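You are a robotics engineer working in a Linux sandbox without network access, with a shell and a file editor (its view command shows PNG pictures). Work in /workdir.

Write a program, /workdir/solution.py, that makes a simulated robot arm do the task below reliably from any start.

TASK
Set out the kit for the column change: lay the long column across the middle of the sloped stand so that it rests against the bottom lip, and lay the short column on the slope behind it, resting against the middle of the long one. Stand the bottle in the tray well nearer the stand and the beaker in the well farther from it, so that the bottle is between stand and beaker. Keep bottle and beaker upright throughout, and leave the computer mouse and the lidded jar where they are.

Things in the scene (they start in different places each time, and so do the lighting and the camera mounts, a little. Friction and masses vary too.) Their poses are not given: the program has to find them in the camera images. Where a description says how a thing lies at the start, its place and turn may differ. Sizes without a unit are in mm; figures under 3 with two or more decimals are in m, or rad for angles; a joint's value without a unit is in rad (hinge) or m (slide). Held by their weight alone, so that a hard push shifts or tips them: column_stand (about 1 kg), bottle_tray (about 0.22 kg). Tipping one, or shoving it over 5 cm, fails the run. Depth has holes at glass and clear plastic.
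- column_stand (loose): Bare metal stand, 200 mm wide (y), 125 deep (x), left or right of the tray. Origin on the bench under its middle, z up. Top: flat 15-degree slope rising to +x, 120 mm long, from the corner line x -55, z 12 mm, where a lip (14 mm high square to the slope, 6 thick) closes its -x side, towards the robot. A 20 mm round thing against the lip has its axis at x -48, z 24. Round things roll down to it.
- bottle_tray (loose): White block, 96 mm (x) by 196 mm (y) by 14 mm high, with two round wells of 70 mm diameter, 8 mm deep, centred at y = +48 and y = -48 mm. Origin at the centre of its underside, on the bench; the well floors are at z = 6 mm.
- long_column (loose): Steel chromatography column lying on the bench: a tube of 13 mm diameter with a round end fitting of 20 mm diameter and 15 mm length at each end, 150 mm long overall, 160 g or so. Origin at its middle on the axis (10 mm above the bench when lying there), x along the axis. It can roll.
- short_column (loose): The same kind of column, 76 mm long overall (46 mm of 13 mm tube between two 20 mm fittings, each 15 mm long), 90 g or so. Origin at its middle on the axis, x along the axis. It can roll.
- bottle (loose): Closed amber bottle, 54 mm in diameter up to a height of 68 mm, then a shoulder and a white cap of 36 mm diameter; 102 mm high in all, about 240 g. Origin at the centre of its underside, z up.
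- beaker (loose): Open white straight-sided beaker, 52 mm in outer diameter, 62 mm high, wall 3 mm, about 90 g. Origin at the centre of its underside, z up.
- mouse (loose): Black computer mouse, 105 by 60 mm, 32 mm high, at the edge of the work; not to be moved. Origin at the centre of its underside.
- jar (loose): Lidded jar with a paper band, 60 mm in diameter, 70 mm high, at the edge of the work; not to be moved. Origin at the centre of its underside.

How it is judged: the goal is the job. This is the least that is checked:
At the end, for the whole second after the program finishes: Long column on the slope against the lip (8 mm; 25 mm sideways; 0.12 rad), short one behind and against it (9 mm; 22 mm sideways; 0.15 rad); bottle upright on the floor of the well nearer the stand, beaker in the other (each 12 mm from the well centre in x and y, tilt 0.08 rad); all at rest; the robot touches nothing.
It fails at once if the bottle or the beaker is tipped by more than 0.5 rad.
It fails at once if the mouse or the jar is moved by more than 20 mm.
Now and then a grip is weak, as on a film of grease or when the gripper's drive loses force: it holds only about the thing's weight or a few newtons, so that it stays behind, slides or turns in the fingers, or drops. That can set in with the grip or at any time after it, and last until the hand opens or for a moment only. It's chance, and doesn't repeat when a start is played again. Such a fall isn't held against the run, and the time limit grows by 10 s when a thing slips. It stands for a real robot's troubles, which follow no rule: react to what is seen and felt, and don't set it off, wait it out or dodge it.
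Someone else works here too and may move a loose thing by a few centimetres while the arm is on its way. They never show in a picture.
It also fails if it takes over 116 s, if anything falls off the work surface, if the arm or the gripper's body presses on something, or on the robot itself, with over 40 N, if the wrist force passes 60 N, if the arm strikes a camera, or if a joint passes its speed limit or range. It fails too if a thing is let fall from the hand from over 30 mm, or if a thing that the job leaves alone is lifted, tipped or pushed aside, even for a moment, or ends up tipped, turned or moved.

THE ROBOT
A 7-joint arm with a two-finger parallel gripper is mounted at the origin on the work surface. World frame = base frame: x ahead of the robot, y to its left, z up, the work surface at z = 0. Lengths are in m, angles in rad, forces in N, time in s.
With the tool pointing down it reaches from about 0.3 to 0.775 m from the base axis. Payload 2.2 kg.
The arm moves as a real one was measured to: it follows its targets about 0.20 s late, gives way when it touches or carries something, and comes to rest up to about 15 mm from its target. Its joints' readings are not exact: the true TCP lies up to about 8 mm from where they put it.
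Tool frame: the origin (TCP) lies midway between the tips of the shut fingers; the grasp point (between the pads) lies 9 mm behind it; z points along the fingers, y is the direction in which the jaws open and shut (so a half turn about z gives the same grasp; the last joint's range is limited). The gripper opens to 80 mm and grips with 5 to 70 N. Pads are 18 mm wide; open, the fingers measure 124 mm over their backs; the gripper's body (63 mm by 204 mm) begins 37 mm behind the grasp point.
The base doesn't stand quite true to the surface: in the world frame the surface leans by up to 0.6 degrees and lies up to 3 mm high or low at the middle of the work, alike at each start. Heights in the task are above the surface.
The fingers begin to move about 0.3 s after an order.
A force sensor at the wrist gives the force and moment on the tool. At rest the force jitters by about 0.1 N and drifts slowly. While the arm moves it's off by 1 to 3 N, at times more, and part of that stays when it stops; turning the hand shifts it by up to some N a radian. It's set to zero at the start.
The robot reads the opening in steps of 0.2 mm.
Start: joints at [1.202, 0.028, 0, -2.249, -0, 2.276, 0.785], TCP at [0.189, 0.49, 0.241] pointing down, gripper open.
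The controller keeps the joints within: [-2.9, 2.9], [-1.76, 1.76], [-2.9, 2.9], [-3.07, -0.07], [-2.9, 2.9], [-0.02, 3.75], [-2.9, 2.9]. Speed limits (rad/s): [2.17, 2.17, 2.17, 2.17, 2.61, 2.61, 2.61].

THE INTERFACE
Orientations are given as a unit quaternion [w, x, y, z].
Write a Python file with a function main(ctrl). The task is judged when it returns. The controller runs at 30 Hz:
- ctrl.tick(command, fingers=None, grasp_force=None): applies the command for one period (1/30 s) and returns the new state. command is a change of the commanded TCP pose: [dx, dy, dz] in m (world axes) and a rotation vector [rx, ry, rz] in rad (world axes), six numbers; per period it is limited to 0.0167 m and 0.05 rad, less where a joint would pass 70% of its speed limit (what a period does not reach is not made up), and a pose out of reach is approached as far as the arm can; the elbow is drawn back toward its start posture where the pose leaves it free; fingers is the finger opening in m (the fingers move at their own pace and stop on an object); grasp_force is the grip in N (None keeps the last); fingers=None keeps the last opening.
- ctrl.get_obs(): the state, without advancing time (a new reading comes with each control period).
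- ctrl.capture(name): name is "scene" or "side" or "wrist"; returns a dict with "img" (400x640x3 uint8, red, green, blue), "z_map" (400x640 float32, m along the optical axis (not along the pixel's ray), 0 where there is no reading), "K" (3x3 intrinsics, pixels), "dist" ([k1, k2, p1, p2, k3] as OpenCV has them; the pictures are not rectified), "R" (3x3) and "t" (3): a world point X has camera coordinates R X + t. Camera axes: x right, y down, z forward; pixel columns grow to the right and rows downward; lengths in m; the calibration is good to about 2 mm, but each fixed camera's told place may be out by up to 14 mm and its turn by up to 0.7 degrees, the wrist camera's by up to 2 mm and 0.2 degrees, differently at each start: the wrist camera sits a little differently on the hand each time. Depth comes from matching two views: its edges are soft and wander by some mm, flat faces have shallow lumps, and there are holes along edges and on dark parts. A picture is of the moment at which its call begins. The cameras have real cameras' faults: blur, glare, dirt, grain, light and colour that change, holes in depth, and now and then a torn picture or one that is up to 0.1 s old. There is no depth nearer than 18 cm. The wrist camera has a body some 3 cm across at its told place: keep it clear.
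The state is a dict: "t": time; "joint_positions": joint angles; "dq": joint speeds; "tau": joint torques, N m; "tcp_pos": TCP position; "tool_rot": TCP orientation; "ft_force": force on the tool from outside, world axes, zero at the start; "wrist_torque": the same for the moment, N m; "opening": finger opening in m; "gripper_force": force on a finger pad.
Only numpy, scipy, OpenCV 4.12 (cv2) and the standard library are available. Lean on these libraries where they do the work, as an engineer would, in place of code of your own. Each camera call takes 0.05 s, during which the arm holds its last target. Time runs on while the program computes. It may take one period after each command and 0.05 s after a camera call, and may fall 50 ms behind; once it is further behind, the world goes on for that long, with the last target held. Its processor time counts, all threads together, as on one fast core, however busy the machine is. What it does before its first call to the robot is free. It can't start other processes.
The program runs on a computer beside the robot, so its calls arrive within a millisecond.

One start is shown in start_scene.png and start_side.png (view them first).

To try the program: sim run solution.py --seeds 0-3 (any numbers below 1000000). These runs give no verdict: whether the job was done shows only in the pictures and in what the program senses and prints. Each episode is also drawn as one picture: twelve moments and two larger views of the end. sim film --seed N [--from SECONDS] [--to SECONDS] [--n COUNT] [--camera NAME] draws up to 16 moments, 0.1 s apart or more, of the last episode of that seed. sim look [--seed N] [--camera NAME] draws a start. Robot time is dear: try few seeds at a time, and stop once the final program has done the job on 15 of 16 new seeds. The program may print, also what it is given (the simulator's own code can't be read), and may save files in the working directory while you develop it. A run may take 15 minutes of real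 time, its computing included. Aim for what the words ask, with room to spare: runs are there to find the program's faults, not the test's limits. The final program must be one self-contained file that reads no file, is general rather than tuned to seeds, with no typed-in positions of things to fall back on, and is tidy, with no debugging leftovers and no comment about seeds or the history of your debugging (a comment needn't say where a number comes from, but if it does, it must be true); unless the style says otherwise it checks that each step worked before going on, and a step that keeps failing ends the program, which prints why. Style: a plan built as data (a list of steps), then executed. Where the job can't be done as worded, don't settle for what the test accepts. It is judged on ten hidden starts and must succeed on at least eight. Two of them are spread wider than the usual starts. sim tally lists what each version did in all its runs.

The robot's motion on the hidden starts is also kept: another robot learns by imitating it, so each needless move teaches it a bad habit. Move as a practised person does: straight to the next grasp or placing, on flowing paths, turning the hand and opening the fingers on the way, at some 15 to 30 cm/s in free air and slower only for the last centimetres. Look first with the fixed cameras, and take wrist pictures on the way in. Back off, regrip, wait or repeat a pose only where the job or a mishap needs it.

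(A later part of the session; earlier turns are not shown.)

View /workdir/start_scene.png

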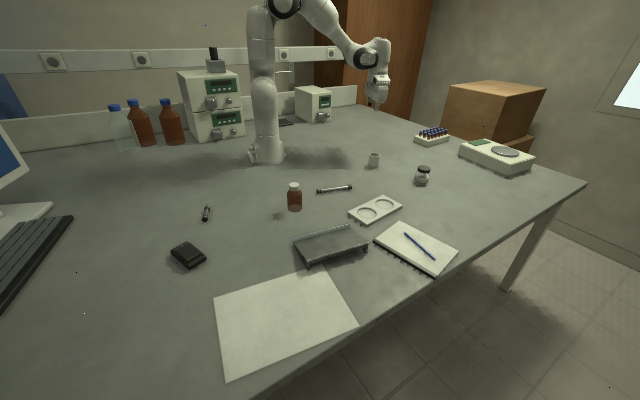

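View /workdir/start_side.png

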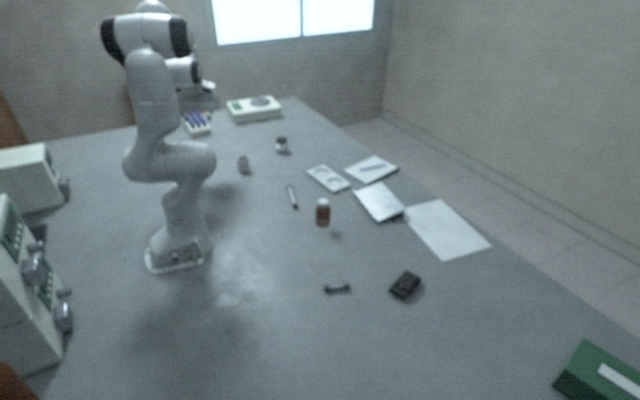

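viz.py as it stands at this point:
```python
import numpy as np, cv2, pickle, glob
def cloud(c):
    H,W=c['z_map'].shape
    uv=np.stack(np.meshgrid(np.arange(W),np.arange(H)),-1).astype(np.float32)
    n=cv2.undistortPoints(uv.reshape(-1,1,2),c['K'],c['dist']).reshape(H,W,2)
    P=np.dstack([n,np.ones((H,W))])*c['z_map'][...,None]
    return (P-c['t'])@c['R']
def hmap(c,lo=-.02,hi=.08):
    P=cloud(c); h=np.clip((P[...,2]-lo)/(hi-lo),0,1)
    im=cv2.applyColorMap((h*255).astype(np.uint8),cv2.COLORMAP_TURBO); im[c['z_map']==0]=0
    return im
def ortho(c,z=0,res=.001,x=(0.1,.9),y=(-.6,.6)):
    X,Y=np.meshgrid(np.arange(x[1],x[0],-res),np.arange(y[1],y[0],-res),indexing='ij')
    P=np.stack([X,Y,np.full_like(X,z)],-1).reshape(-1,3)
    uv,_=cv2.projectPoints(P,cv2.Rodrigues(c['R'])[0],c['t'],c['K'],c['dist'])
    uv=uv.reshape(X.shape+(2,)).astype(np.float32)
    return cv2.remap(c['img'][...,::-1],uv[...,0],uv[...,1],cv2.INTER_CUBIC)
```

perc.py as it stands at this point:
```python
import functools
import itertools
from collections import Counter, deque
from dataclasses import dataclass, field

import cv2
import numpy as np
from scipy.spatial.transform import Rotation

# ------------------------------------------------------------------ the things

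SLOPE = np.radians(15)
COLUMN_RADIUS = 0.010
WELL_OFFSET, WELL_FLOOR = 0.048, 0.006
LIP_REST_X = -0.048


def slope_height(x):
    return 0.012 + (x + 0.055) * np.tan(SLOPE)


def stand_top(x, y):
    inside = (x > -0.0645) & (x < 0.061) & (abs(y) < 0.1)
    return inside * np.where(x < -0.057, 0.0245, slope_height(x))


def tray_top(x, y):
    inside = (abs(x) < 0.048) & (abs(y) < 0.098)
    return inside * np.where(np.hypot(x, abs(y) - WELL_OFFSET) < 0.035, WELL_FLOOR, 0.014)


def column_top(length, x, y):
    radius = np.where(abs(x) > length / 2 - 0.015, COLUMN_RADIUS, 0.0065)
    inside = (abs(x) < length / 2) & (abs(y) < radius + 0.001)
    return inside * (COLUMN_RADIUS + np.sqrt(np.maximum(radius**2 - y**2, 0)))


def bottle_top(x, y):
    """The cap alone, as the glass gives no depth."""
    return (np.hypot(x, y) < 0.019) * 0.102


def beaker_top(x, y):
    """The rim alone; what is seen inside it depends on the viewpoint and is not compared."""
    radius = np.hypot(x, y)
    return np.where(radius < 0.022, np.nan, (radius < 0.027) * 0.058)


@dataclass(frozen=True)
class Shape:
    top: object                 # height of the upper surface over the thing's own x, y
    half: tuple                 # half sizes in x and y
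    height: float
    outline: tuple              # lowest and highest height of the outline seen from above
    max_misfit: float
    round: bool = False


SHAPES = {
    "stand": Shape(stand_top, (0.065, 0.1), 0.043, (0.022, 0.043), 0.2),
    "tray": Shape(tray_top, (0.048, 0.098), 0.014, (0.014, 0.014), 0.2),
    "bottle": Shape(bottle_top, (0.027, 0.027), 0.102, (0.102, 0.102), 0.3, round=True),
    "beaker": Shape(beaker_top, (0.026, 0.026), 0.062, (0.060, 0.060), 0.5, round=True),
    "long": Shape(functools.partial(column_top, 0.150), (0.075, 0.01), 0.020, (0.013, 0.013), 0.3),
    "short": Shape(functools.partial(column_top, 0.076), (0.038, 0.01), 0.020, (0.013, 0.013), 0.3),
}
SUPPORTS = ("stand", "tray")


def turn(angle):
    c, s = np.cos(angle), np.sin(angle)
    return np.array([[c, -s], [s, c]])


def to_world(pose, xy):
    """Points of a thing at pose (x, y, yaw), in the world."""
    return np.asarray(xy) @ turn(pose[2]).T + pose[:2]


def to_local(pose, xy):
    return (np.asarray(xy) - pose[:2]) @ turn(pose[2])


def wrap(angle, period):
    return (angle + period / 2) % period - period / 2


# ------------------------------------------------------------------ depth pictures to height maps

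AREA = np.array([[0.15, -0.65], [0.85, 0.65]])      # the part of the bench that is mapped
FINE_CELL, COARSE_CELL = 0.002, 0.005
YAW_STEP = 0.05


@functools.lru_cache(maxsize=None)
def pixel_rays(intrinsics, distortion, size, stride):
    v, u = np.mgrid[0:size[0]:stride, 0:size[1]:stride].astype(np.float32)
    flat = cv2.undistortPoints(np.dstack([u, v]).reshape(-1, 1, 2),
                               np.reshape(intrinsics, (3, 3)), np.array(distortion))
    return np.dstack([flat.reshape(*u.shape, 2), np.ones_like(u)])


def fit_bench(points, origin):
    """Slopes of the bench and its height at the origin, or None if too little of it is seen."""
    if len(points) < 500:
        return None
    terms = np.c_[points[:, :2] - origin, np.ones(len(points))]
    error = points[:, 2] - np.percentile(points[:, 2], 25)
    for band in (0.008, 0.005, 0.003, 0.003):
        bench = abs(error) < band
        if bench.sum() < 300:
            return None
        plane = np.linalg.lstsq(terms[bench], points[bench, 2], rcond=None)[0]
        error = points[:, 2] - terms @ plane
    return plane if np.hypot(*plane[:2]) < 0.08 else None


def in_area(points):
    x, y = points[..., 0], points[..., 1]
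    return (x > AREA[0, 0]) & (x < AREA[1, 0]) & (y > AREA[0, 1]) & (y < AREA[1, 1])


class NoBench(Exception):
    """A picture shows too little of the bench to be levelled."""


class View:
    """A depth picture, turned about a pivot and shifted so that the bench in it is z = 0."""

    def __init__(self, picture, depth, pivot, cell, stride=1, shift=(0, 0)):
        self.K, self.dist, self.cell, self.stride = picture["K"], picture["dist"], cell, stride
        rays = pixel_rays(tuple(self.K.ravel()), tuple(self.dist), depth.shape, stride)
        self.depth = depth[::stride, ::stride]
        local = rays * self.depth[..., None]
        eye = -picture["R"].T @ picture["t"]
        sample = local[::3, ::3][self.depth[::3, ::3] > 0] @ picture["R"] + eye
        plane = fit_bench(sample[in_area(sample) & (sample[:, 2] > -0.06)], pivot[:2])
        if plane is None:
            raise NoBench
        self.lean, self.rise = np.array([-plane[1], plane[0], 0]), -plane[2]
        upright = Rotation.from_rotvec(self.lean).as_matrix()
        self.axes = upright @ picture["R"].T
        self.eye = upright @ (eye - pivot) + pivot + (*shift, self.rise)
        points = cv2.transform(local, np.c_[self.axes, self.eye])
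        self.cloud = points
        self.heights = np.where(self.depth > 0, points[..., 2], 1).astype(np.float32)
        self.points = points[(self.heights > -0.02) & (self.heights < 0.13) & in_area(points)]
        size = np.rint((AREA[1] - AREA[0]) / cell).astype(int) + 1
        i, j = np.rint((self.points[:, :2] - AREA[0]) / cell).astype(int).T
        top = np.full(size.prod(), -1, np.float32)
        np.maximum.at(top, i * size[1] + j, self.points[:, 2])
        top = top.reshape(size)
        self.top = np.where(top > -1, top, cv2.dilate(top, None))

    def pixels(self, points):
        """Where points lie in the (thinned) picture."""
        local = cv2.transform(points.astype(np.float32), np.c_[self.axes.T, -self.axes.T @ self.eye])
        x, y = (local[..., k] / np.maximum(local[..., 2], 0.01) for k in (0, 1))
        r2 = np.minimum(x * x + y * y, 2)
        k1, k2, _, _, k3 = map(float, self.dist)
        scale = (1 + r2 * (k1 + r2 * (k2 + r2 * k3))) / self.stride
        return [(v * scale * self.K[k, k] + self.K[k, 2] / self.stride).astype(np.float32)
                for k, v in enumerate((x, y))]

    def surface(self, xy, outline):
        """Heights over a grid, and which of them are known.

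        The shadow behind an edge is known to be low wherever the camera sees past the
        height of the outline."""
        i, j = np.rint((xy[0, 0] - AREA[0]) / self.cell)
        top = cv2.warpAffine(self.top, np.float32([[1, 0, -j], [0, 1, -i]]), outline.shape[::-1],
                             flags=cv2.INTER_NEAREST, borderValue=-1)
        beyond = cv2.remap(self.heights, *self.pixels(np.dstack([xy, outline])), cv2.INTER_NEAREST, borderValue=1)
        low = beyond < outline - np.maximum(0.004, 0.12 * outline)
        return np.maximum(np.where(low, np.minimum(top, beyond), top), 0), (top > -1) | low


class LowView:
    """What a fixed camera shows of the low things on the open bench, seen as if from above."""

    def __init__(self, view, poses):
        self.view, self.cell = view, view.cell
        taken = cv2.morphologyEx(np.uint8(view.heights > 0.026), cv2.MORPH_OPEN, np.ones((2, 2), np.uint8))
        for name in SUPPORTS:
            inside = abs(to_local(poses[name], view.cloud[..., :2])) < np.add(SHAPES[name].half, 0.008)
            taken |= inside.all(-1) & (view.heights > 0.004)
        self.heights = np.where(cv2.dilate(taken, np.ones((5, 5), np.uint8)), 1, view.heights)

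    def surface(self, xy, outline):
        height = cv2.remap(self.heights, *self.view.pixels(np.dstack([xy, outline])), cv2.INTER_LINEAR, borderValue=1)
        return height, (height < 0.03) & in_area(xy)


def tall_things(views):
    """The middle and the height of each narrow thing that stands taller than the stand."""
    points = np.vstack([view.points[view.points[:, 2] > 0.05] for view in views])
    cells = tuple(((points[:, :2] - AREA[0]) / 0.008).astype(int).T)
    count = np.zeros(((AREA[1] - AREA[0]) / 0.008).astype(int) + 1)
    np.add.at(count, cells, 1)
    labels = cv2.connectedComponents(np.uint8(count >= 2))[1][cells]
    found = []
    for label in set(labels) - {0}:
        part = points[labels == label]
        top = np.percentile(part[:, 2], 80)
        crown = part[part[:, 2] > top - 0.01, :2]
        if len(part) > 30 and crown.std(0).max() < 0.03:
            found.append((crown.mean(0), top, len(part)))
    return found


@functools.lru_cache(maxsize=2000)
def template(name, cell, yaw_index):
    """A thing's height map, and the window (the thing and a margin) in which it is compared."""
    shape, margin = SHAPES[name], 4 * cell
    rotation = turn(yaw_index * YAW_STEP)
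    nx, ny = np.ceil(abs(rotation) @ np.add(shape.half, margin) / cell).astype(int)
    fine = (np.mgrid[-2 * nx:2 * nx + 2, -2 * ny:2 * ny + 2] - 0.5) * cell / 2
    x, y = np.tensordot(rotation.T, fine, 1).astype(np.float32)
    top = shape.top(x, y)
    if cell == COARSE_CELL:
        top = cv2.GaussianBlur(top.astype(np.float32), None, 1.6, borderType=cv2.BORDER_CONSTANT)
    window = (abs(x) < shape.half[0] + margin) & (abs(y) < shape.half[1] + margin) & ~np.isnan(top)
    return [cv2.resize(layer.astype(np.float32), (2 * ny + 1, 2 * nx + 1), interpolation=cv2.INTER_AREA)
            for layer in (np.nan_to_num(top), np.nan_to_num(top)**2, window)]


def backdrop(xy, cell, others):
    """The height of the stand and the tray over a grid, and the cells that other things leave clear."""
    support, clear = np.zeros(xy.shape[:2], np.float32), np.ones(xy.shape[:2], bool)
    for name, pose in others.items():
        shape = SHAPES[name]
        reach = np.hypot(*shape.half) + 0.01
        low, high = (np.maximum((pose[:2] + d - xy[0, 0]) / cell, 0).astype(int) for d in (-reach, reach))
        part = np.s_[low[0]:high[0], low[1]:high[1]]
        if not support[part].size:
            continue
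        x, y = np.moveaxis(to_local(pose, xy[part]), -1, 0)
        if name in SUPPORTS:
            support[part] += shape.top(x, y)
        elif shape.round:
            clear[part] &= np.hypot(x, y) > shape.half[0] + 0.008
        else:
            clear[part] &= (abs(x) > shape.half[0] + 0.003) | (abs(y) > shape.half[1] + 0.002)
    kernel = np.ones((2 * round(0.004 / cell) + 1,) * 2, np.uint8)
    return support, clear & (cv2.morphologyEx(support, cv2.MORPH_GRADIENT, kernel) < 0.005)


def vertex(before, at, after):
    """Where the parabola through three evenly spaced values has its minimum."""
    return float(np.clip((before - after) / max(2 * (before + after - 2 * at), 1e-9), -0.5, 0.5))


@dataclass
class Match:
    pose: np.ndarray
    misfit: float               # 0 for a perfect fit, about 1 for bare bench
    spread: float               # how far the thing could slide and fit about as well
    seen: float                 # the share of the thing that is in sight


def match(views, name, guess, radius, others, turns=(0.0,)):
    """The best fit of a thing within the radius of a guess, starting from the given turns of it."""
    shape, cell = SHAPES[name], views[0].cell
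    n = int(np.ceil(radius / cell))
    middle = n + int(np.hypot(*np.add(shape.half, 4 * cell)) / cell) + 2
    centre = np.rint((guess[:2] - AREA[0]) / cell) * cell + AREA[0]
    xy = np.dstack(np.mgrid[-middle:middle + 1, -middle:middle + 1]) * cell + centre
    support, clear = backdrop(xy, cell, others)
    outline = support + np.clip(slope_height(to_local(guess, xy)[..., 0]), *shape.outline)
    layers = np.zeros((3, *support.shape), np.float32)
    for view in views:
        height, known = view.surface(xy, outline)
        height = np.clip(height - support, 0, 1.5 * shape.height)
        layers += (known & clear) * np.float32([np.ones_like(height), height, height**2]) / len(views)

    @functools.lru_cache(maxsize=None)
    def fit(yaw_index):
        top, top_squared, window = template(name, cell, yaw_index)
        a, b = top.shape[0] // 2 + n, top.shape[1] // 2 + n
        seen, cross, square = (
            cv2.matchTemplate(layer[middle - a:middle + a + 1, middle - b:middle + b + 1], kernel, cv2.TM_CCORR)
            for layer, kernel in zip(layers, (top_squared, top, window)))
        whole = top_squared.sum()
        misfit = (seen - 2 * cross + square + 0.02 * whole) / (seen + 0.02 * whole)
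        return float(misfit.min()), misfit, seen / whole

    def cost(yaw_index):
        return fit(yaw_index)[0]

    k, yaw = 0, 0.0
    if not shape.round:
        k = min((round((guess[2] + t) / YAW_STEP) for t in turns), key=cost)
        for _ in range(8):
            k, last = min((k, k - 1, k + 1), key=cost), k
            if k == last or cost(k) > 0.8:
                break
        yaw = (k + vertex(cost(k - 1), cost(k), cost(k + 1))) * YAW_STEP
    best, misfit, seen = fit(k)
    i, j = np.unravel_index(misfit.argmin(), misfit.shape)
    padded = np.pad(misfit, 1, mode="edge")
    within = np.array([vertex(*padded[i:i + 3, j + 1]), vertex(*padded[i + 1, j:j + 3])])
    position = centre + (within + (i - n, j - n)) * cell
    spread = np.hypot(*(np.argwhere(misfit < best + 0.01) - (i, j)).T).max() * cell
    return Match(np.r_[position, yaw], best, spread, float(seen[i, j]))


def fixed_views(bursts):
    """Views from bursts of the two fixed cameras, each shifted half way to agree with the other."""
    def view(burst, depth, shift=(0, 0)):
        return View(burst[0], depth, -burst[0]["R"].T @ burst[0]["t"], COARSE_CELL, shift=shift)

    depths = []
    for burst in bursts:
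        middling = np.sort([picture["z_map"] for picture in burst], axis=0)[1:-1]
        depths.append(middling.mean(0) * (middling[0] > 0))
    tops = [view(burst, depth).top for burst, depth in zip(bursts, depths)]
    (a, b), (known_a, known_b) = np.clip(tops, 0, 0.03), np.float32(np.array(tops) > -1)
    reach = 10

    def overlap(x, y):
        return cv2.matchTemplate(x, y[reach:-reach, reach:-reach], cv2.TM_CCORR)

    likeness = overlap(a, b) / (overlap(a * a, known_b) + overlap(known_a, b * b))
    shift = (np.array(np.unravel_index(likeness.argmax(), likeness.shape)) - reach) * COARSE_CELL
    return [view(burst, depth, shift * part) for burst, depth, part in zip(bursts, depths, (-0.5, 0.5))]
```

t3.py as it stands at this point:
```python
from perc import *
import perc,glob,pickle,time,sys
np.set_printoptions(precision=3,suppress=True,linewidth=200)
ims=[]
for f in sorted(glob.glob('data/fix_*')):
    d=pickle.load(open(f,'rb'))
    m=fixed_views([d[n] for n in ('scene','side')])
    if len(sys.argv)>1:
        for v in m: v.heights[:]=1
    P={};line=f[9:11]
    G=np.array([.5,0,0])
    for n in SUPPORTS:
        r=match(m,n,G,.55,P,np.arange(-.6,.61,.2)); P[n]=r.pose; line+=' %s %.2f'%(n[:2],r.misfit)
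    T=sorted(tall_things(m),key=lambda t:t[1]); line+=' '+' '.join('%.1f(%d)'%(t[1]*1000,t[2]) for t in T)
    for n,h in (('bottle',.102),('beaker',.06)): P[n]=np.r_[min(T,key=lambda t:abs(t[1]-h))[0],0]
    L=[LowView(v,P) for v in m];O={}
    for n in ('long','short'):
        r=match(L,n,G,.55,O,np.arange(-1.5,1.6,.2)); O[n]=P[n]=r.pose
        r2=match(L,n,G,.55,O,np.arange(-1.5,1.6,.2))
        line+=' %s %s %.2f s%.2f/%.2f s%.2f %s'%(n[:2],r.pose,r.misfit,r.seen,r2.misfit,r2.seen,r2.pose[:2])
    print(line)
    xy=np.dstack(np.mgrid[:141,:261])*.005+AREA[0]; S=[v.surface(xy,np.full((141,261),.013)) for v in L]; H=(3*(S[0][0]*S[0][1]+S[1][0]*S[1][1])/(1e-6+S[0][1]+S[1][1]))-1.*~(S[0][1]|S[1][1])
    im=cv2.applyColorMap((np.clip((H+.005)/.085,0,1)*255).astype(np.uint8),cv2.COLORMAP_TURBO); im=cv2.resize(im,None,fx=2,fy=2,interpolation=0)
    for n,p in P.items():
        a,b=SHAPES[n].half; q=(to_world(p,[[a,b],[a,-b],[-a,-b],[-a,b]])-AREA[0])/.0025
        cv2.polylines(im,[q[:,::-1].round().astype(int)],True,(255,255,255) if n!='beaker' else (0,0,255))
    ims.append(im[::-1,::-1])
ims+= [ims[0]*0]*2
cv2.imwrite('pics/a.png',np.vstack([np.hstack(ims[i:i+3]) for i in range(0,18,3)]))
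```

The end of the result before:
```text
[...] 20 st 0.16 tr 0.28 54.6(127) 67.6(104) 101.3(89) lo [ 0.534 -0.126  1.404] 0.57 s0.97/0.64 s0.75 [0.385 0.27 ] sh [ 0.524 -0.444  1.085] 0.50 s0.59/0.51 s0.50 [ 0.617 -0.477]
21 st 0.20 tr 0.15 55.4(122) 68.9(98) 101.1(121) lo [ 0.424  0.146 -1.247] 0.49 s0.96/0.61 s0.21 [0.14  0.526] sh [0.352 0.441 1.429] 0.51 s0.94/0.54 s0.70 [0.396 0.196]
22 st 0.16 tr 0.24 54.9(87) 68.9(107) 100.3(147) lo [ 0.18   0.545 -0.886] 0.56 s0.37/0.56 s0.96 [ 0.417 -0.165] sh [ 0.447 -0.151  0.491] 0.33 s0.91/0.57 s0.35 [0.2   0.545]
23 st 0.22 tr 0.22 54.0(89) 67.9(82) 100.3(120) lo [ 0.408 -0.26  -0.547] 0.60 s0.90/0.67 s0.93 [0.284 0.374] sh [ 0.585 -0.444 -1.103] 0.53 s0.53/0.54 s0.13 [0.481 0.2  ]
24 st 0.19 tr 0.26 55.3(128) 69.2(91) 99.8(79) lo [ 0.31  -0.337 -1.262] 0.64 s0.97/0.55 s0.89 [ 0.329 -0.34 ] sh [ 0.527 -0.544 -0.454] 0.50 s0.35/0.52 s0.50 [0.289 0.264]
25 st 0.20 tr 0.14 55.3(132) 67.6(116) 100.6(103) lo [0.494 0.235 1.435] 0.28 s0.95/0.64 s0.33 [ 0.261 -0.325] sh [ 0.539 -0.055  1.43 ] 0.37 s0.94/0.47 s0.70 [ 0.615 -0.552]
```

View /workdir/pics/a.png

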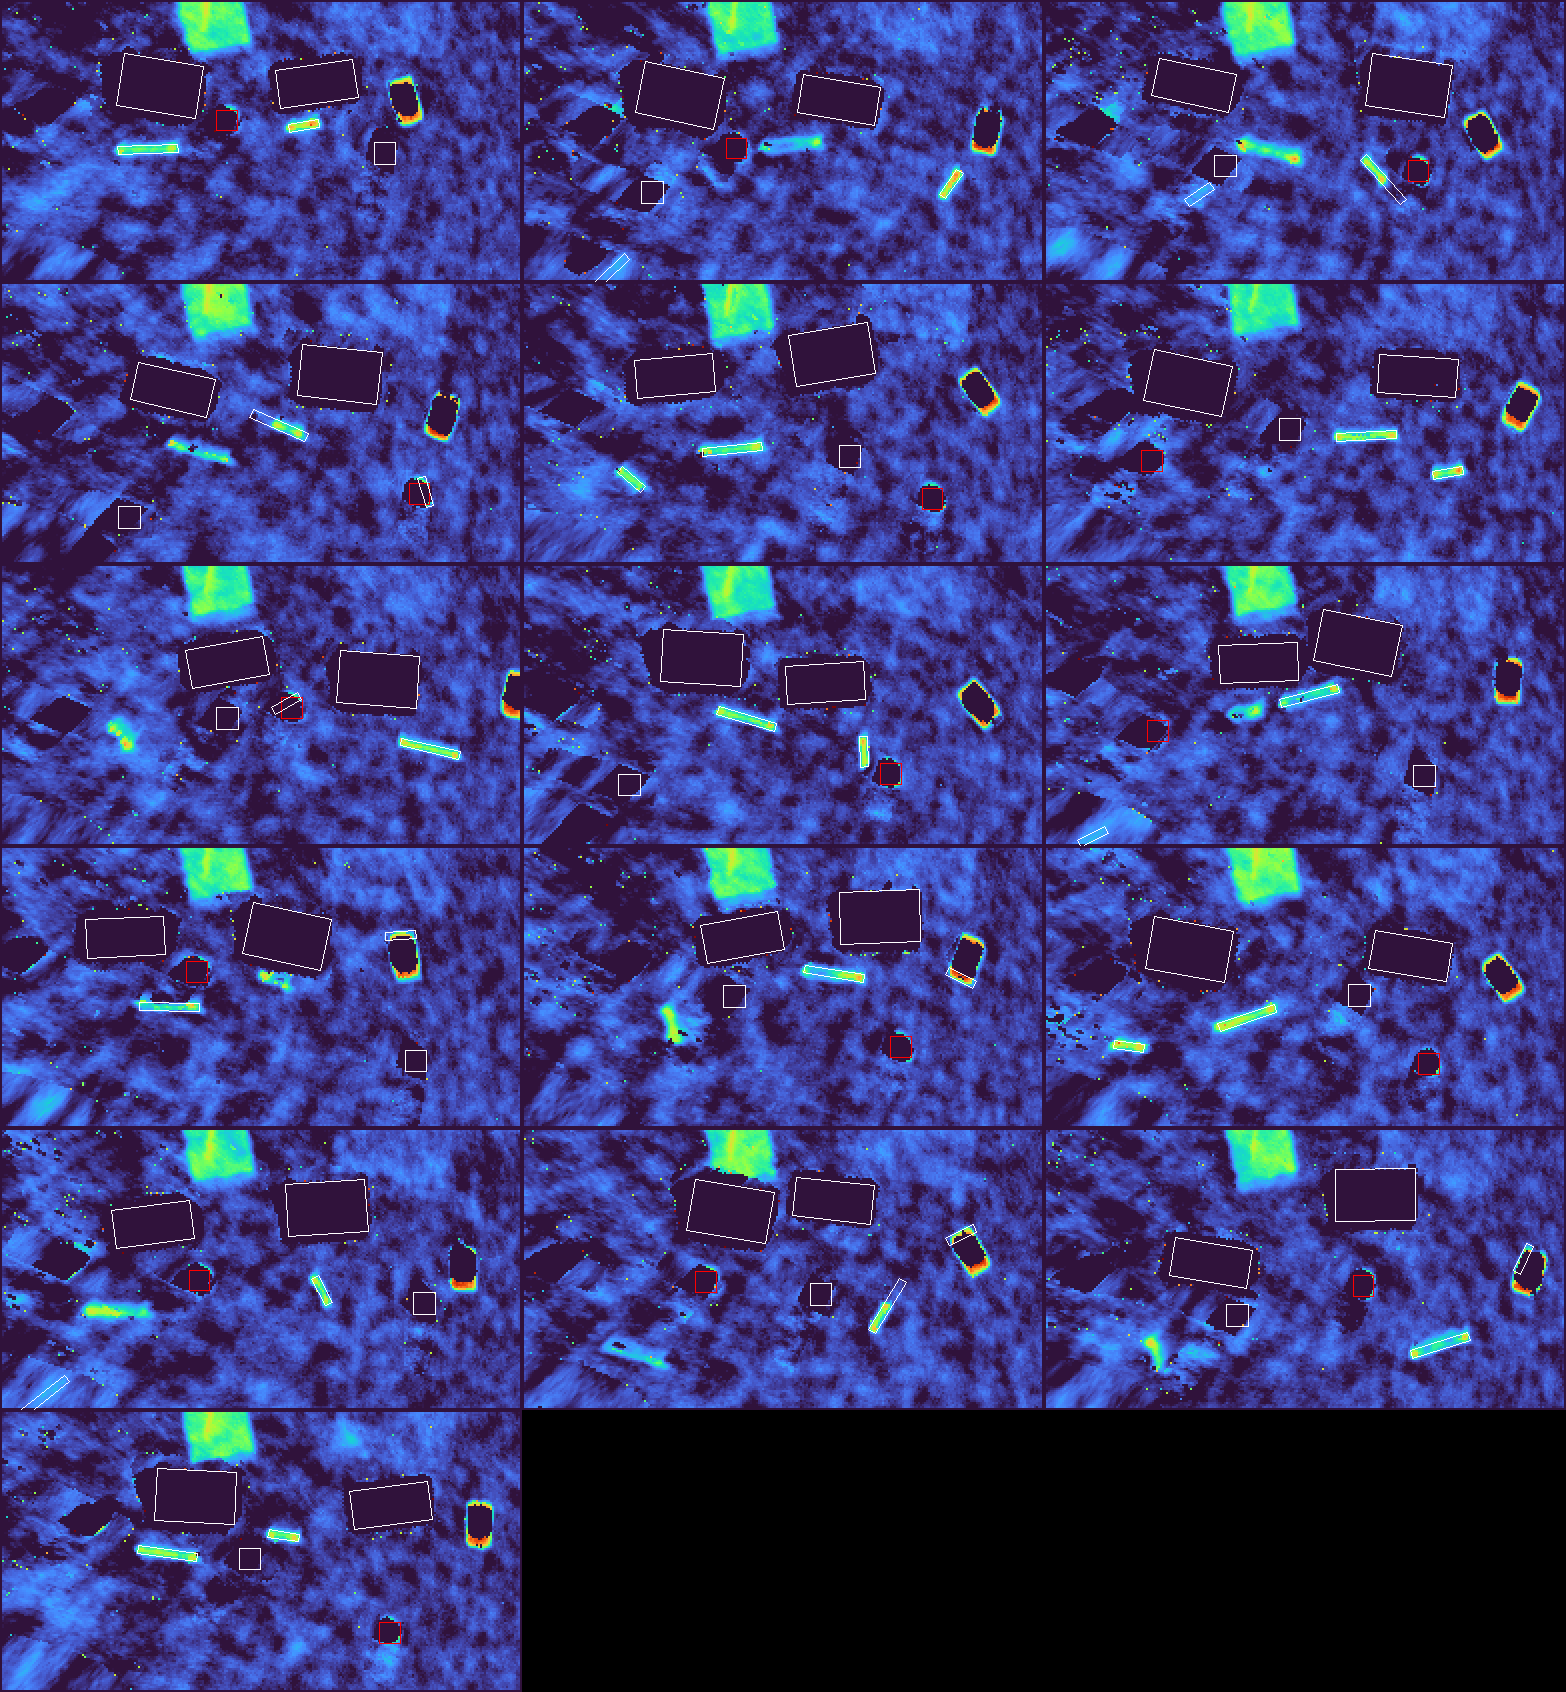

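```bash
cd /workdir; python3 - <<'E'
s=open('perc.py').read()
a=s.index("class LowView");b=s.index("@functools.lru_cache(maxsize=2000)")
s=s[:a]+'''class LowView:
    """What a fixed camera shows of the low things on the open bench, seen as if from above."""

    def __init__(self, view, supports):
        self.view, self.cell = view, view.cell
        bulky = cv2.morphologyEx(np.uint8(view.top > 0.026), cv2.MORPH_OPEN, np.ones((2, 2), np.uint8))
        for name, pose in supports.items():
            bulky |= (abs(to_local(pose, area_grid(view.cell))) < np.subtract(SHAPES[name].half, 0.005)).all(-1)
        i, j = np.float32(np.moveaxis((view.cloud[..., :2] - AREA[0]) / view.cell, -1, 0))
        near = cv2.remap(cv2.dilate(bulky, np.ones((7, 7), np.uint8)), j, i, cv2.INTER_NEAREST)
        taken = np.uint8((view.heights > 0.026) | (near > 0) & (view.heights > 0.004))
        taken = cv2.morphologyEx(taken, cv2.MORPH_OPEN, np.ones((2, 2), np.uint8))
        self.heights = np.where(cv2.dilate(taken, np.ones((5, 5), np.uint8)), 1, view.heights)

    def surface(self, xy, outline):
        height = cv2.remap(self.heights, *self.view.pixels(np.dstack([xy, outline])), cv2.INTER_LINEAR, borderValue=1)
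        return height, (height < 0.03) & in_area(xy)


def area_grid(cell):
    nx, ny = np.rint((AREA[1] - AREA[0]) / cell).astype(int) + 1
    return np.dstack(np.mgrid[:nx, :ny]) * cell + AREA[0]


def tall_things(view):
    """The middle and the height of each narrow thing that stands taller than the stand."""
    points = view.points[view.points[:, 2] > 0.047]
    cells = tuple(np.rint((points[:, :2] - AREA[0]) / view.cell).astype(int).T)
    filled = np.zeros(view.top.shape, np.uint8)
    filled[cells] = 1
    labels = cv2.connectedComponents(cv2.dilate(filled, None))[1][cells]
    found = []
    for label in set(labels):
        part = points[labels == label]
        top = np.percentile(part[:, 2], 80)
        crown = part[part[:, 2] > top - 0.012, :2]
        if len(crown) > 12 and crown.std(0).max() < 0.03:
            found.append((crown.mean(0), top))
    return found


'''+s[b:]
s=s.replace('''def match(views, name,''','''def match(view, name,''').replace("views[0].cell","view.cell")
a=s.index("    layers = np.zeros((3");b=s.index("    @functools.lru_cache(maxsize=None)\n    def fit")
s=s[:a]+'''    height, known = view.surface(xy, outline)
    height = np.clip(height - support, 0, 1.5 * shape.height)
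    layers = (known & clear) * np.float32([np.ones_like(height), height, height**2])
    doubt = 0.3 if cell == COARSE_CELL else 0.02

'''+s[b:]
s=s.replace("(seen - 2 * cross + square + 0.02 * whole) / (seen + 0.02 * whole)","(seen - 2 * cross + square + UNSEEN * doubt * whole) / (seen + doubt * whole)")
s=s.replace("YAW_STEP = 0.05","YAW_STEP = 0.05\nUNSEEN = 0.7                                        # the misfit of a place that is out of sight")
s=s[:s.index("def fixed_views")]+'''def fixed_view(burst):
    """One view from a burst of pictures; the extreme readings of each pixel are left out."""
    middling = np.sort([picture["z_map"] for picture in burst], axis=0)[1:-1]
    depth = middling.mean(0) * (middling[0] > 0)
    return View(burst[0], depth, -burst[0]["R"].T @ burst[0]["t"], COARSE_CELL)


def search_area(views, name, others):
    """Search each fixed camera's view for a thing and take the place on which they agree best.

    Returns each camera's match at that place."""
    turns = np.arange(-0.6, 0.7, 0.2) if name in SUPPORTS else np.arange(-1.5, 1.6, 0.2)
    places = [match(view, name, np.r_[AREA.mean(0), 0], 0.55, other, turns) for view, other in zip(views, others)]
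    checked = [[match(view, name, place.pose, 0.04, other) for view, other in zip(views, others)]
               for place in places]
    return min(checked, key=lambda pair: sum(m.misfit for m in pair))
'''
s=s.replace(", shift=(0, 0)):","):").replace("(*shift, self.rise)","(0, 0, self.rise)")
open('perc.py','w').write(s)
E
cat > t3.py <<'E'
from perc import *
import perc,glob,pickle,time,sys
np.set_printoptions(precision=3,suppress=True,linewidth=200)
ims=[]
for f in sorted(glob.glob('data/fix_*')):
    d=pickle.load(open(f,'rb'));t=time.process_time()
    m=[fixed_view(d[n]) for n in ('scene','side')]
    P=[{},{}];line=f[9:11]
    for n in SUPPORTS:
        r=search_area(m,n,P)
        for p,x in zip(P,r): p[n]=x.pose
        line+=' %s %.2f %.2f d%s'%(n[:2],r[0].misfit,r[1].misfit,r[0].pose-r[1].pose)
    for v in m: line+=' | '+' '.join('%.0f'%(t[1]*1000) for t in sorted(tall_things(v),key=lambda t:t[1]))
    L=[LowView(v,p) for v,p in zip(m,P)];O=[{},{}]
    for n in ('long','short','short'):
        r=search_area(L,n,O if n not in O[0] else [dict(o,long=o['long']) for o in O])
        line+=' %s %.2f %.2f'%(n[:2],r[0].misfit,r[1].misfit)
        if n not in O[0]:
            for p,o,x in zip(P,O,r): o[n]=p[n]=x.pose
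    print(line,'%.2f'%(time.process_time()-t))
    for v,p in zip(L,P):
        xy=area_grid(.005); H,k=v.surface(xy,np.full((141,261),.013))
        im=cv2.applyColorMap((np.clip((H+.002)/.022,0,1)*255).astype(np.uint8),cv2.COLORMAP_TURBO); im[~k]=90; im=cv2.resize(im,None,fx=1.6,fy=1.6,interpolation=0)
        for n,p in p.items():
            a,b=np.add(SHAPES[n].half,.008); q=(to_world(p,[[a,b],[a,-b],[-a,-b],[-a,b]])-AREA[0])/.005*1.6
            cv2.polylines(im,[q[:,::-1].round().astype(int)],True,(255,255,255) if n!='short' else (0,0,255))
        ims.append(im[::-1,::-1])
cv2.imwrite('pics/a.png',np.vstack([np.hstack(ims[i:i+4]) for i in range(0,32,4)]))
E
export OPENBLAS_NUM_THREADS=1 OPENCV_FOR_THREADS_NUM=1; python3 t3.py
```

View /workdir/pics/a.png

```text
10 st 0.25 0.23 d[ 0.003 -0.005  0.008] tr 0.20 0.28 d[ 0.003 -0.005 -0.011] | 55 70 102 | 53 66 102 lo 0.36 0.32 sh 0.38 0.47 sh 0.70 0.49 0.47
11 st 0.25 0.23 d[-0.004 -0.013 -0.001] tr 0.21 0.30 d[-0.001 -0.011 -0.02 ] | 55 69 100 | 55 67 96 lo 0.30 0.27 sh 0.35 0.34 sh 0.70 0.51 0.41
12 st 0.20 0.19 d[ 0.008 -0.011 -0.019] tr 0.26 0.27 d[ 0.017 -0.013 -0.025] | 55 70 101 | 54 68 100 lo 0.41 0.40 sh 0.33 0.25 sh 0.69 0.50 0.42
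13 st 0.21 0.21 d[-0.01   0.004 -0.003] tr 0.22 0.27 d[-0.008  0.004  0.051] | 54 71 99 | 53 66 97 lo 0.44 0.29 sh 0.31 0.29 sh 0.66 0.53 0.42
14 st 0.20 0.21 d[-0.002 -0.007 -0.003] tr 0.22 0.29 d[ 0.004 -0.004 -0.036] | 56 70 100 | 54 68 98 lo 0.37 0.34 sh 0.53 0.32 sh 0.43 0.60 0.43
15 st 0.28 0.21 d[-0.004 -0.007  0.016] tr 0.22 0.26 d[-0.001 -0.008 -0.007] | 55 69 100 | 54 69 97 lo 0.38 0.26 sh 0.32 0.28 sh 0.51 0.58 0.41
16 st 0.20 0.19 d[ 0.005  0.006 -0.007] tr 0.20 0.30 d[ 0.011  0.009 -0.045] | 55 69 100 | 54 70 100 lo 0.36 0.24 sh 0.48 0.66 sh 0.56 0.70 0.42
17 st 0.25 0.20 d[ 0.008 -0.005  0.004] tr 0.22 0.24 d[ 0.012 -0.004 -0.01 ] | 56 70 100 | 54 70 100 lo 0.44 0.32 sh 0.24 0.45 sh 0.71 0.53 0.40
18 st 0.21 0.19 d[ 0.006 -0.009  0.002] tr 0.23 0.26 d[ 0.009 -0.007 -0.017] | 55 70 101 | 52 65 102 lo 0.32 0.37 sh 0.41 0.34 sh 0.72 0.45 0.40
19 st 0.22 0.20 d[-0.009 -0.004  0.005] tr 0.22 0.41 d[-0.003 -0.007  0.068] | 56 69 101 | 55 71 102 lo 0.46 0.33 sh 0.38 0.29 sh 0.51 0.59 0.40
20 st 0.19 0.20 d[ 0.001 -0.009  0.009] tr 0.22 0.24 d[0.008 0.    0.029] | 55 67 102 | 52 68 100 lo 0.35 0.33 sh 0.48 0.50 sh 0.49 0.59 0.41
21 st 0.25 0.22 d[-0.007 -0.001  0.025] tr 0.20 0.22 d[-0.    -0.001  0.014] | 55 69 101 | 53 67 100 lo 0.41 0.41 sh 0.51 0.57 sh 0.52 0.56 0.40
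22 st 0.19 0.20 d[-0.004  0.012 -0.01 ] tr 0.23 0.30 d[-0.     0.012 -0.025] | 55 69 100 | 54 69 99 lo 0.51 0.39 sh 0.28 0.31 sh 0.52 0.54 0.40
23 st 0.24 0.22 d[ 0.005  0.001 -0.024] tr 0.21 0.26 d[ 0.009  0.003 -0.002] | 54 68 101 | 53 67 100 lo 0.40 0.31 sh 0.28 0.25 sh 0.71 0.48 0.41
24 st 0.19 0.27 d[ 0.006  0.011 -0.008] tr 0.23 0.30 d[ 0.01   0.014 -0.006] | 55 69 99 | 53 70 100 lo 0.41 0.26 sh 0.48 0.54 sh 0.49 0.63 0.39
25 st 0.23 0.24 d[-0.008 -0.004 -0.04 ] tr 0.21 0.23 d[-0.005 -0.004 -0.01 ] | 56 68 100 | 53 67 102 lo 0.28 0.34 sh 0.40 0.25 sh 0.70 0.51 0.41
```

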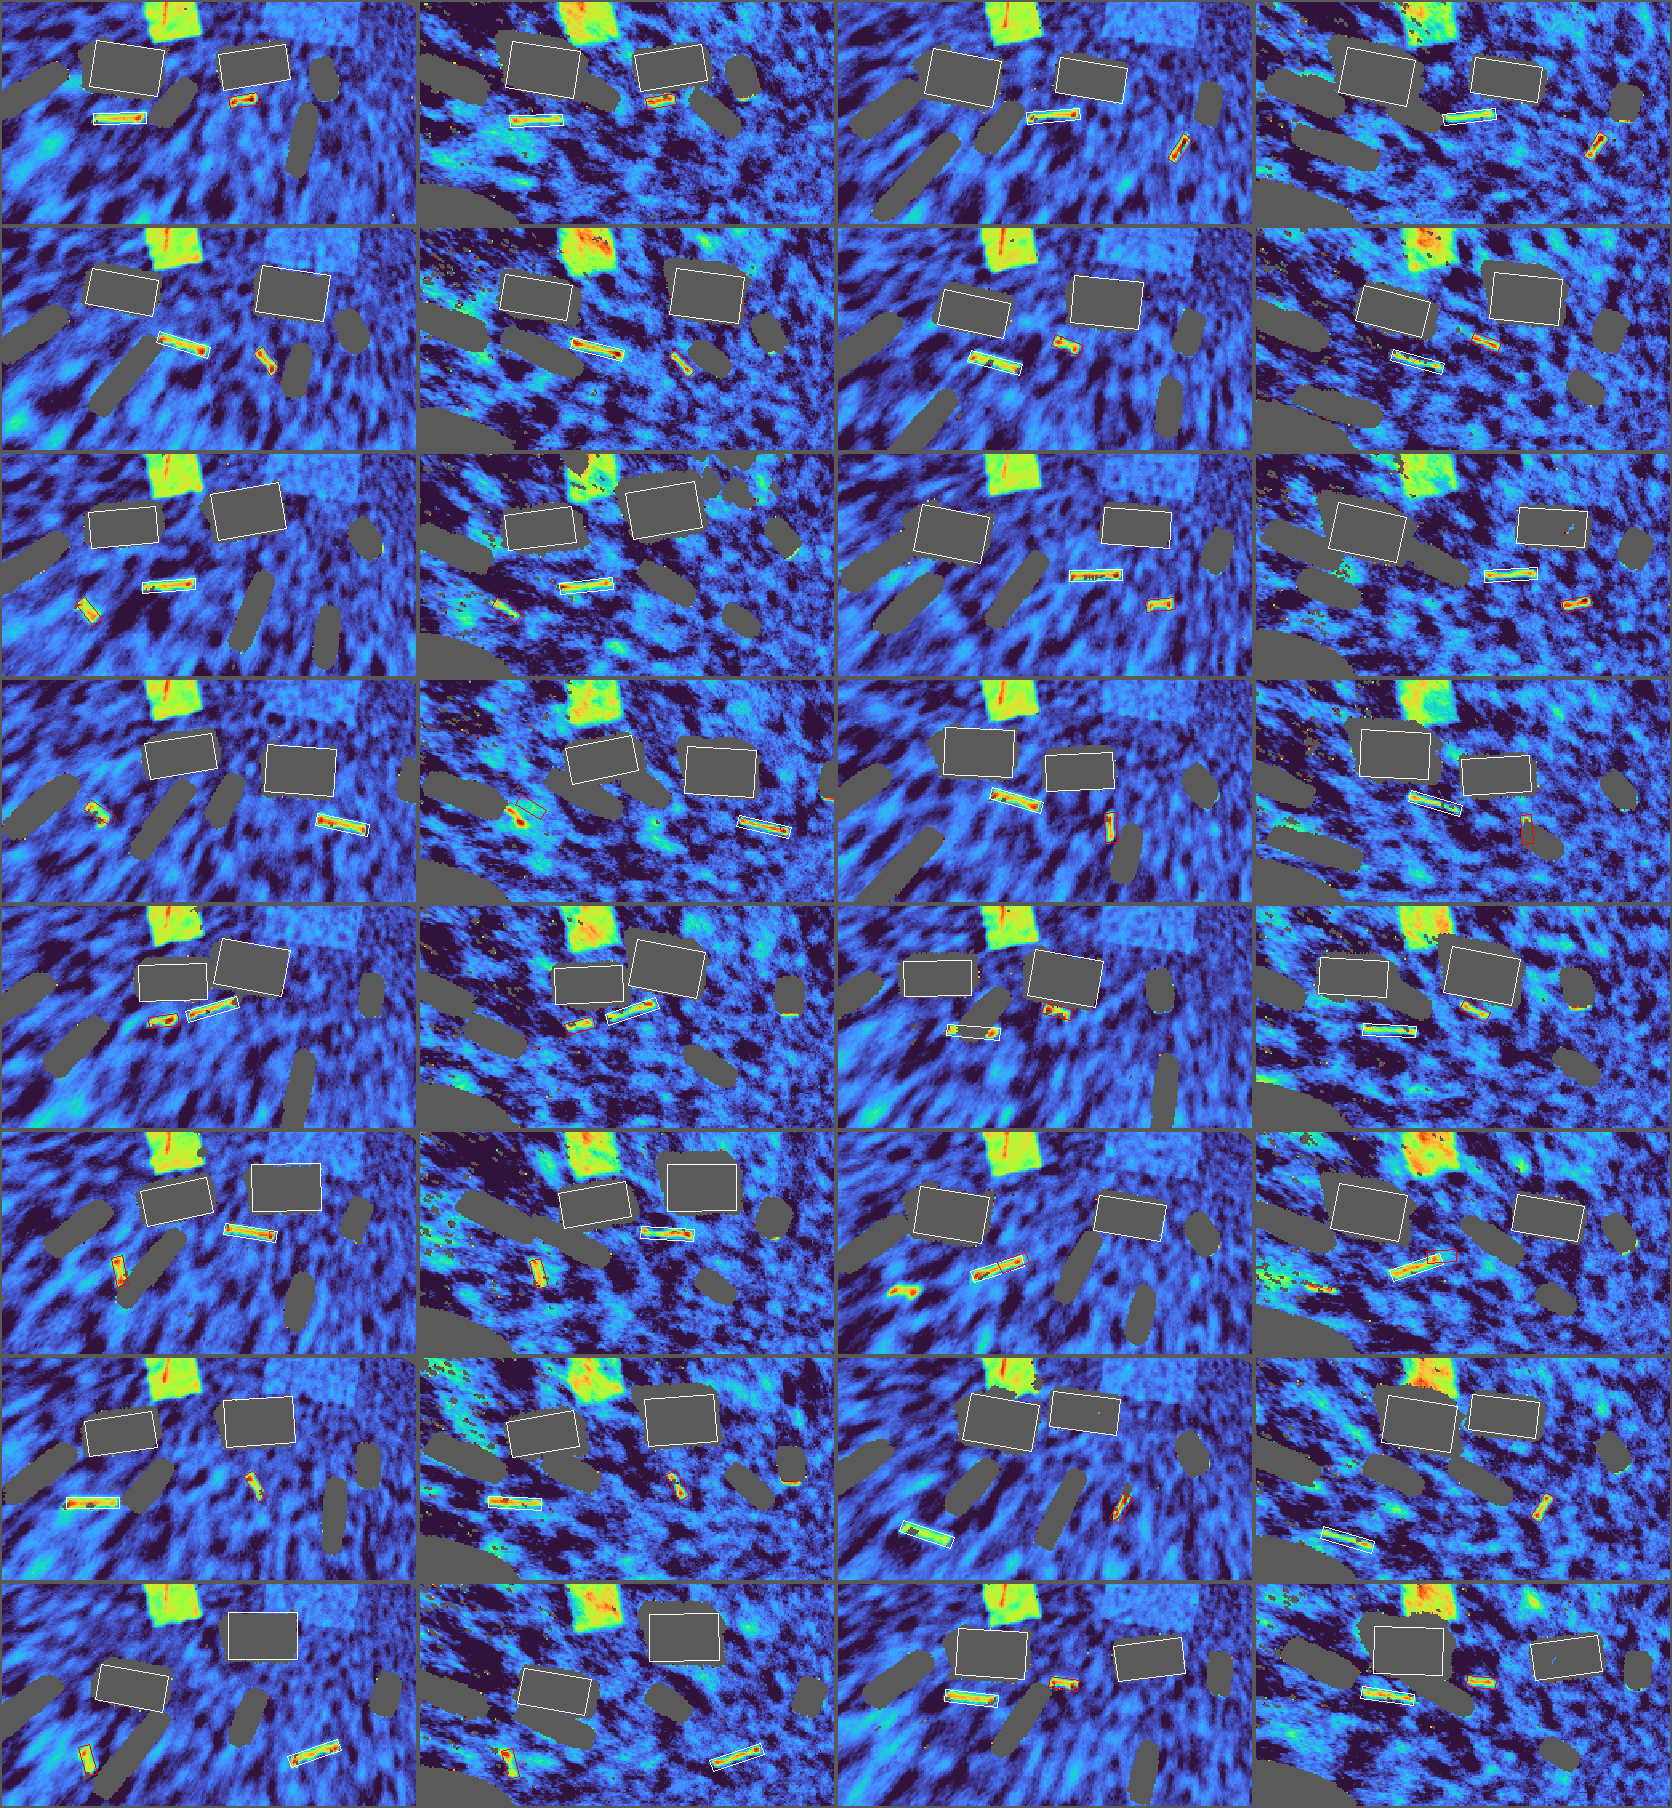

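```bash
cd /workdir; python3 - <<'E'
s=open('perc.py').read()
s=s.replace('''    if cell == COARSE_CELL:
        top = cv2.GaussianBlur(top.astype(np.float32), None, 1.6, borderType=cv2.BORDER_CONSTANT)
''','''    if cell == COARSE_CELL and name in COLUMNS:         # from afar a column is a soft, even ridge
        top = cv2.GaussianBlur(np.float32((abs(x) < shape.half[0] + 0.002) & (abs(y) < 0.011)) * 0.015, None, 1.4)
''')
s=s.replace('''SUPPORTS = ("stand", "tray")''','''SUPPORTS = ("stand", "tray")
COLUMNS = ("long", "short")''')
s=s.replace("clear[part] &= (abs(x) > shape.half[0] + 0.003) | (abs(y) > shape.half[1] + 0.002)","margin = 0.012 if cell == COARSE_CELL else 0.002\n            clear[part] &= (abs(x) > shape.half[0] + margin) | (abs(y) > shape.half[1] + margin)")
s=s.replace("reach = np.hypot(*shape.half) + 0.01","reach = np.hypot(*shape.half) + 0.02")
open('perc.py','w').write(s)
s=open('t3.py').read()
s=s.replace("        line+=' %s %.2f %.2f d%s'%(n[:2],r[0].misfit,r[1].misfit,r[0].pose-r[1].pose)","        line+=' %s %.2f %.2f'%(n[:2],r[0].misfit,r[1].misfit)\n    line+=' (%.2f %.2f)'%tuple(x.misfit for x in search_area(m,'tray',[dict(stand=p['stand'],long=p['tray']+(0,0,1.57),short=p['tray']+(.03,0,1.57),bottle=p['tray']+(-.03,0,0)) for p in P]))")
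s=s.replace("        if n not in O[0]:","        if n not in O[0]:\n            line+=str((r[0].pose-r[1].pose).round(2))")
open('t3.py','w').write(s)
E
export OPENBLAS_NUM_THREADS=1 OPENCV_FOR_THREADS_NUM=1; python3 t3.py
```

```text
10 st 0.27 0.26 tr 0.23 0.32 (0.34 0.45) | 55 70 102 | 53 66 102 lo 0.27 0.29[ 0.01 -0.01 -0.01] sh 0.29 0.36[ 0.   -0.   -0.04] sh 0.53 0.70 0.54
11 st 0.27 0.26 tr 0.24 0.33 (0.36 0.42) | 55 69 100 | 55 67 96 lo 0.30 0.31[ 0.   -0.   -0.02] sh 0.29 0.28[-0.01 -0.01 -0.02] sh 0.70 0.50 0.48
12 st 0.21 0.22 tr 0.30 0.32 (0.42 0.44) | 55 70 101 | 54 68 100 lo 0.29 0.30[ 0.01 -0.01 -0.05] sh 0.27 0.30[ 0.01 -0.01 -0.05] sh 0.69 0.45 0.47
13 st 0.23 0.23 tr 0.26 0.32 (0.39 0.44) | 54 71 99 | 53 66 97 lo 0.32 0.38[-0.    0.01 -0.01] sh 0.28 0.28[-0.01  0.   -0.02] sh 0.57 0.70 0.48
14 st 0.21 0.25 tr 0.26 0.33 (0.38 0.46) | 56 70 100 | 54 68 98 lo 0.28 0.31[ 0.   -0.   -0.03] sh 0.38 0.36[-0.   -0.   -0.33] sh 0.73 0.45 0.48
15 st 0.30 0.24 tr 0.25 0.31 (0.37 0.43) | 55 69 100 | 54 69 97 lo 0.29 0.30[-0.   -0.01 -0.02] sh 0.28 0.25[-0.   -0.   -0.12] sh 0.62 0.49 0.47
16 st 0.22 0.21 tr 0.24 0.35 (0.36 0.49) | 55 69 100 | 54 70 100 lo 0.26 0.29[0.01 0.01 0.02] sh 0.43 0.46[ 0.02 -0.    0.23] sh 0.56 0.60 0.47
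17 st 0.28 0.23 tr 0.27 0.28 (0.38 0.40) | 56 70 100 | 54 70 100 lo 0.31 0.39[ 0.01 -0.01  0.  ] sh 0.23 0.47[ 0.01 -0.01 -0.05] sh 0.67 0.50 0.47
18 st 0.23 0.21 tr 0.26 0.30 (0.39 0.44) | 55 70 101 | 52 65 102 lo 0.29 0.35[ 0.01  0.01 -0.04] sh 0.33 0.31[ 0.02 -0.01 -0.17] sh 0.70 0.45 0.46
19 st 0.24 0.23 tr 0.26 0.44 (0.38 0.65) | 56 69 101 | 55 71 102 lo 0.42 0.39[-0.   -0.01 -0.05] sh 0.33 0.31[-0.  -0.   0.2] sh 0.71 0.42 0.45
20 st 0.22 0.23 tr 0.25 0.30 (0.38 0.43) | 55 67 102 | 52 68 100 lo 0.27 0.34[ 0.  -0.  -0.1] sh 0.37 0.37[ 0.01  0.   -0.08] sh 0.89 0.50 0.48
21 st 0.27 0.25 tr 0.23 0.27 (0.35 0.39) | 55 69 101 | 53 67 100 lo 0.31 0.28[-0.01  0.   -0.  ] sh 0.45 0.40[-0.01 -0.01  0.07] sh 0.72 0.45 0.48
22 st 0.21 0.22 tr 0.26 0.35 (0.37 0.48) | 55 69 100 | 54 69 99 lo 0.32 0.28[0.   0.01 0.07] sh 0.27 0.32[0.   0.01 0.03] sh 0.70 0.41 0.48
23 st 0.27 0.25 tr 0.24 0.31 (0.36 0.43) | 54 68 101 | 53 67 100 lo 0.33 0.38[ 0.02  0.01 -0.  ] sh 0.31 0.24[ 0.    0.01 -0.01] sh 0.71 0.44 0.48
24 st 0.22 0.30 tr 0.28 0.34 (0.41 0.48) | 55 69 99 | 53 70 100 lo 0.32 0.27[0.01 0.01 0.  ] sh 0.36 0.47[ 0.01  0.01 -0.05] sh 0.70 0.52 0.48
25 st 0.25 0.27 tr 0.25 0.28 (0.36 0.40) | 56 68 100 | 53 67 102 lo 0.22 0.31[-0.01 -0.01  0.03] sh 0.34 0.21[-0.   -0.   -0.03] sh 0.71 0.41 0.49
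```

```bash
cd /workdir; cat > v5.py <<'E'
from viz import *
from scipy.spatial.transform import Rotation as Rot
from scipy.optimize import least_squares
from scipy.signal import lfilter
D='data/p1_1799214175998972189'
W=[pickle.load(open(f,'rb')) for f in sorted(glob.glob(D+'/w*'))]
c=W[19];o=c['obs'];R=Rot.from_quat(o['tool_rot'],scalar_first=True)
def rect(c,P):
    uv,_=cv2.projectPoints(P.reshape(-1,3),cv2.Rodrigues(c['R'])[0],c['t'],c['K'],c['dist'])
    uv=uv.reshape(P.shape[:2]+(2,)).astype(np.float32)
    im=cv2.remap(c['img'][...,::-1],uv[...,0],uv[...,1],cv2.INTER_CUBIC).copy()
    im[::50]=im[::50]//2+np.uint8([0,0,127]); im[:,::50]=im[:,::50]//2+np.uint8([0,0,127]); return im
Z,Y=np.meshgrid(np.arange(.01,-.05,-.0002)[:300],np.arange(-.07,.07,.0002)[:700],indexing='ij')
a=rect(c,(R.apply(np.stack([Z*0+.009,Y,Z],-1).reshape(-1,3))+o['tcp_pos']).reshape(300,700,3))
# bottle side view
c=W[14]; eye=-c['R'].T@c['t']; b=np.array([.497,-.156,0]); u=b-eye;u[2]=0;u/=np.linalg.norm(u);w=np.cross(u,[0,0,1])
d=pickle.load(open('data/fix_10.pkl','rb')); im=np.mean([x['img'] for x in d['scene']],0).astype('u1')[...,::-1]
crop=cv2.resize(im[180:260,230:330],None,fx=7,fy=7,interpolation=cv2.INTER_CUBIC)
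cv2.imwrite('pics/a.png',np.vstack([a,crop]))
d=pickle.load(open(D+'/d.pkl','rb'));L=d['log']
t=np.array([o['t'] for o in L]);cp=np.array([o['cp'] for o in L]);p=np.array([o['tcp_pos'] for o in L])
tt=np.arange(t[0],t[-1],1/120);idx=np.clip(np.searchsorted(t-1/30,tt+1e-6)-1,0,None);u=cp[idx]
def res(x):
    a=np.exp(-1/120/x[1]);y=lfilter([1-a],[1,-a],u-u[0],axis=0)+u[0]
    return (np.array([np.interp(t-x[0],tt,y[:,k]) for k in range(3)]).T-p)
r=least_squares(lambda x:np.diff(res(x),axis=0).ravel()*1e3,[.1,.1]);print(r.x,res(r.x).std(0))
r=least_squares(lambda x:res(x).ravel()*1e3,[.1,.1]);print(r.x,res(r.x).std(0))
E
python3 v5.py
```

View /workdir/pics/a.png

```text
[0.0923616  0.13351434] [0.00425398 0.00434573 0.0019662 ]
[0.15047384 0.0507695 ] [0.00393124 0.00276052 0.00219463]
```

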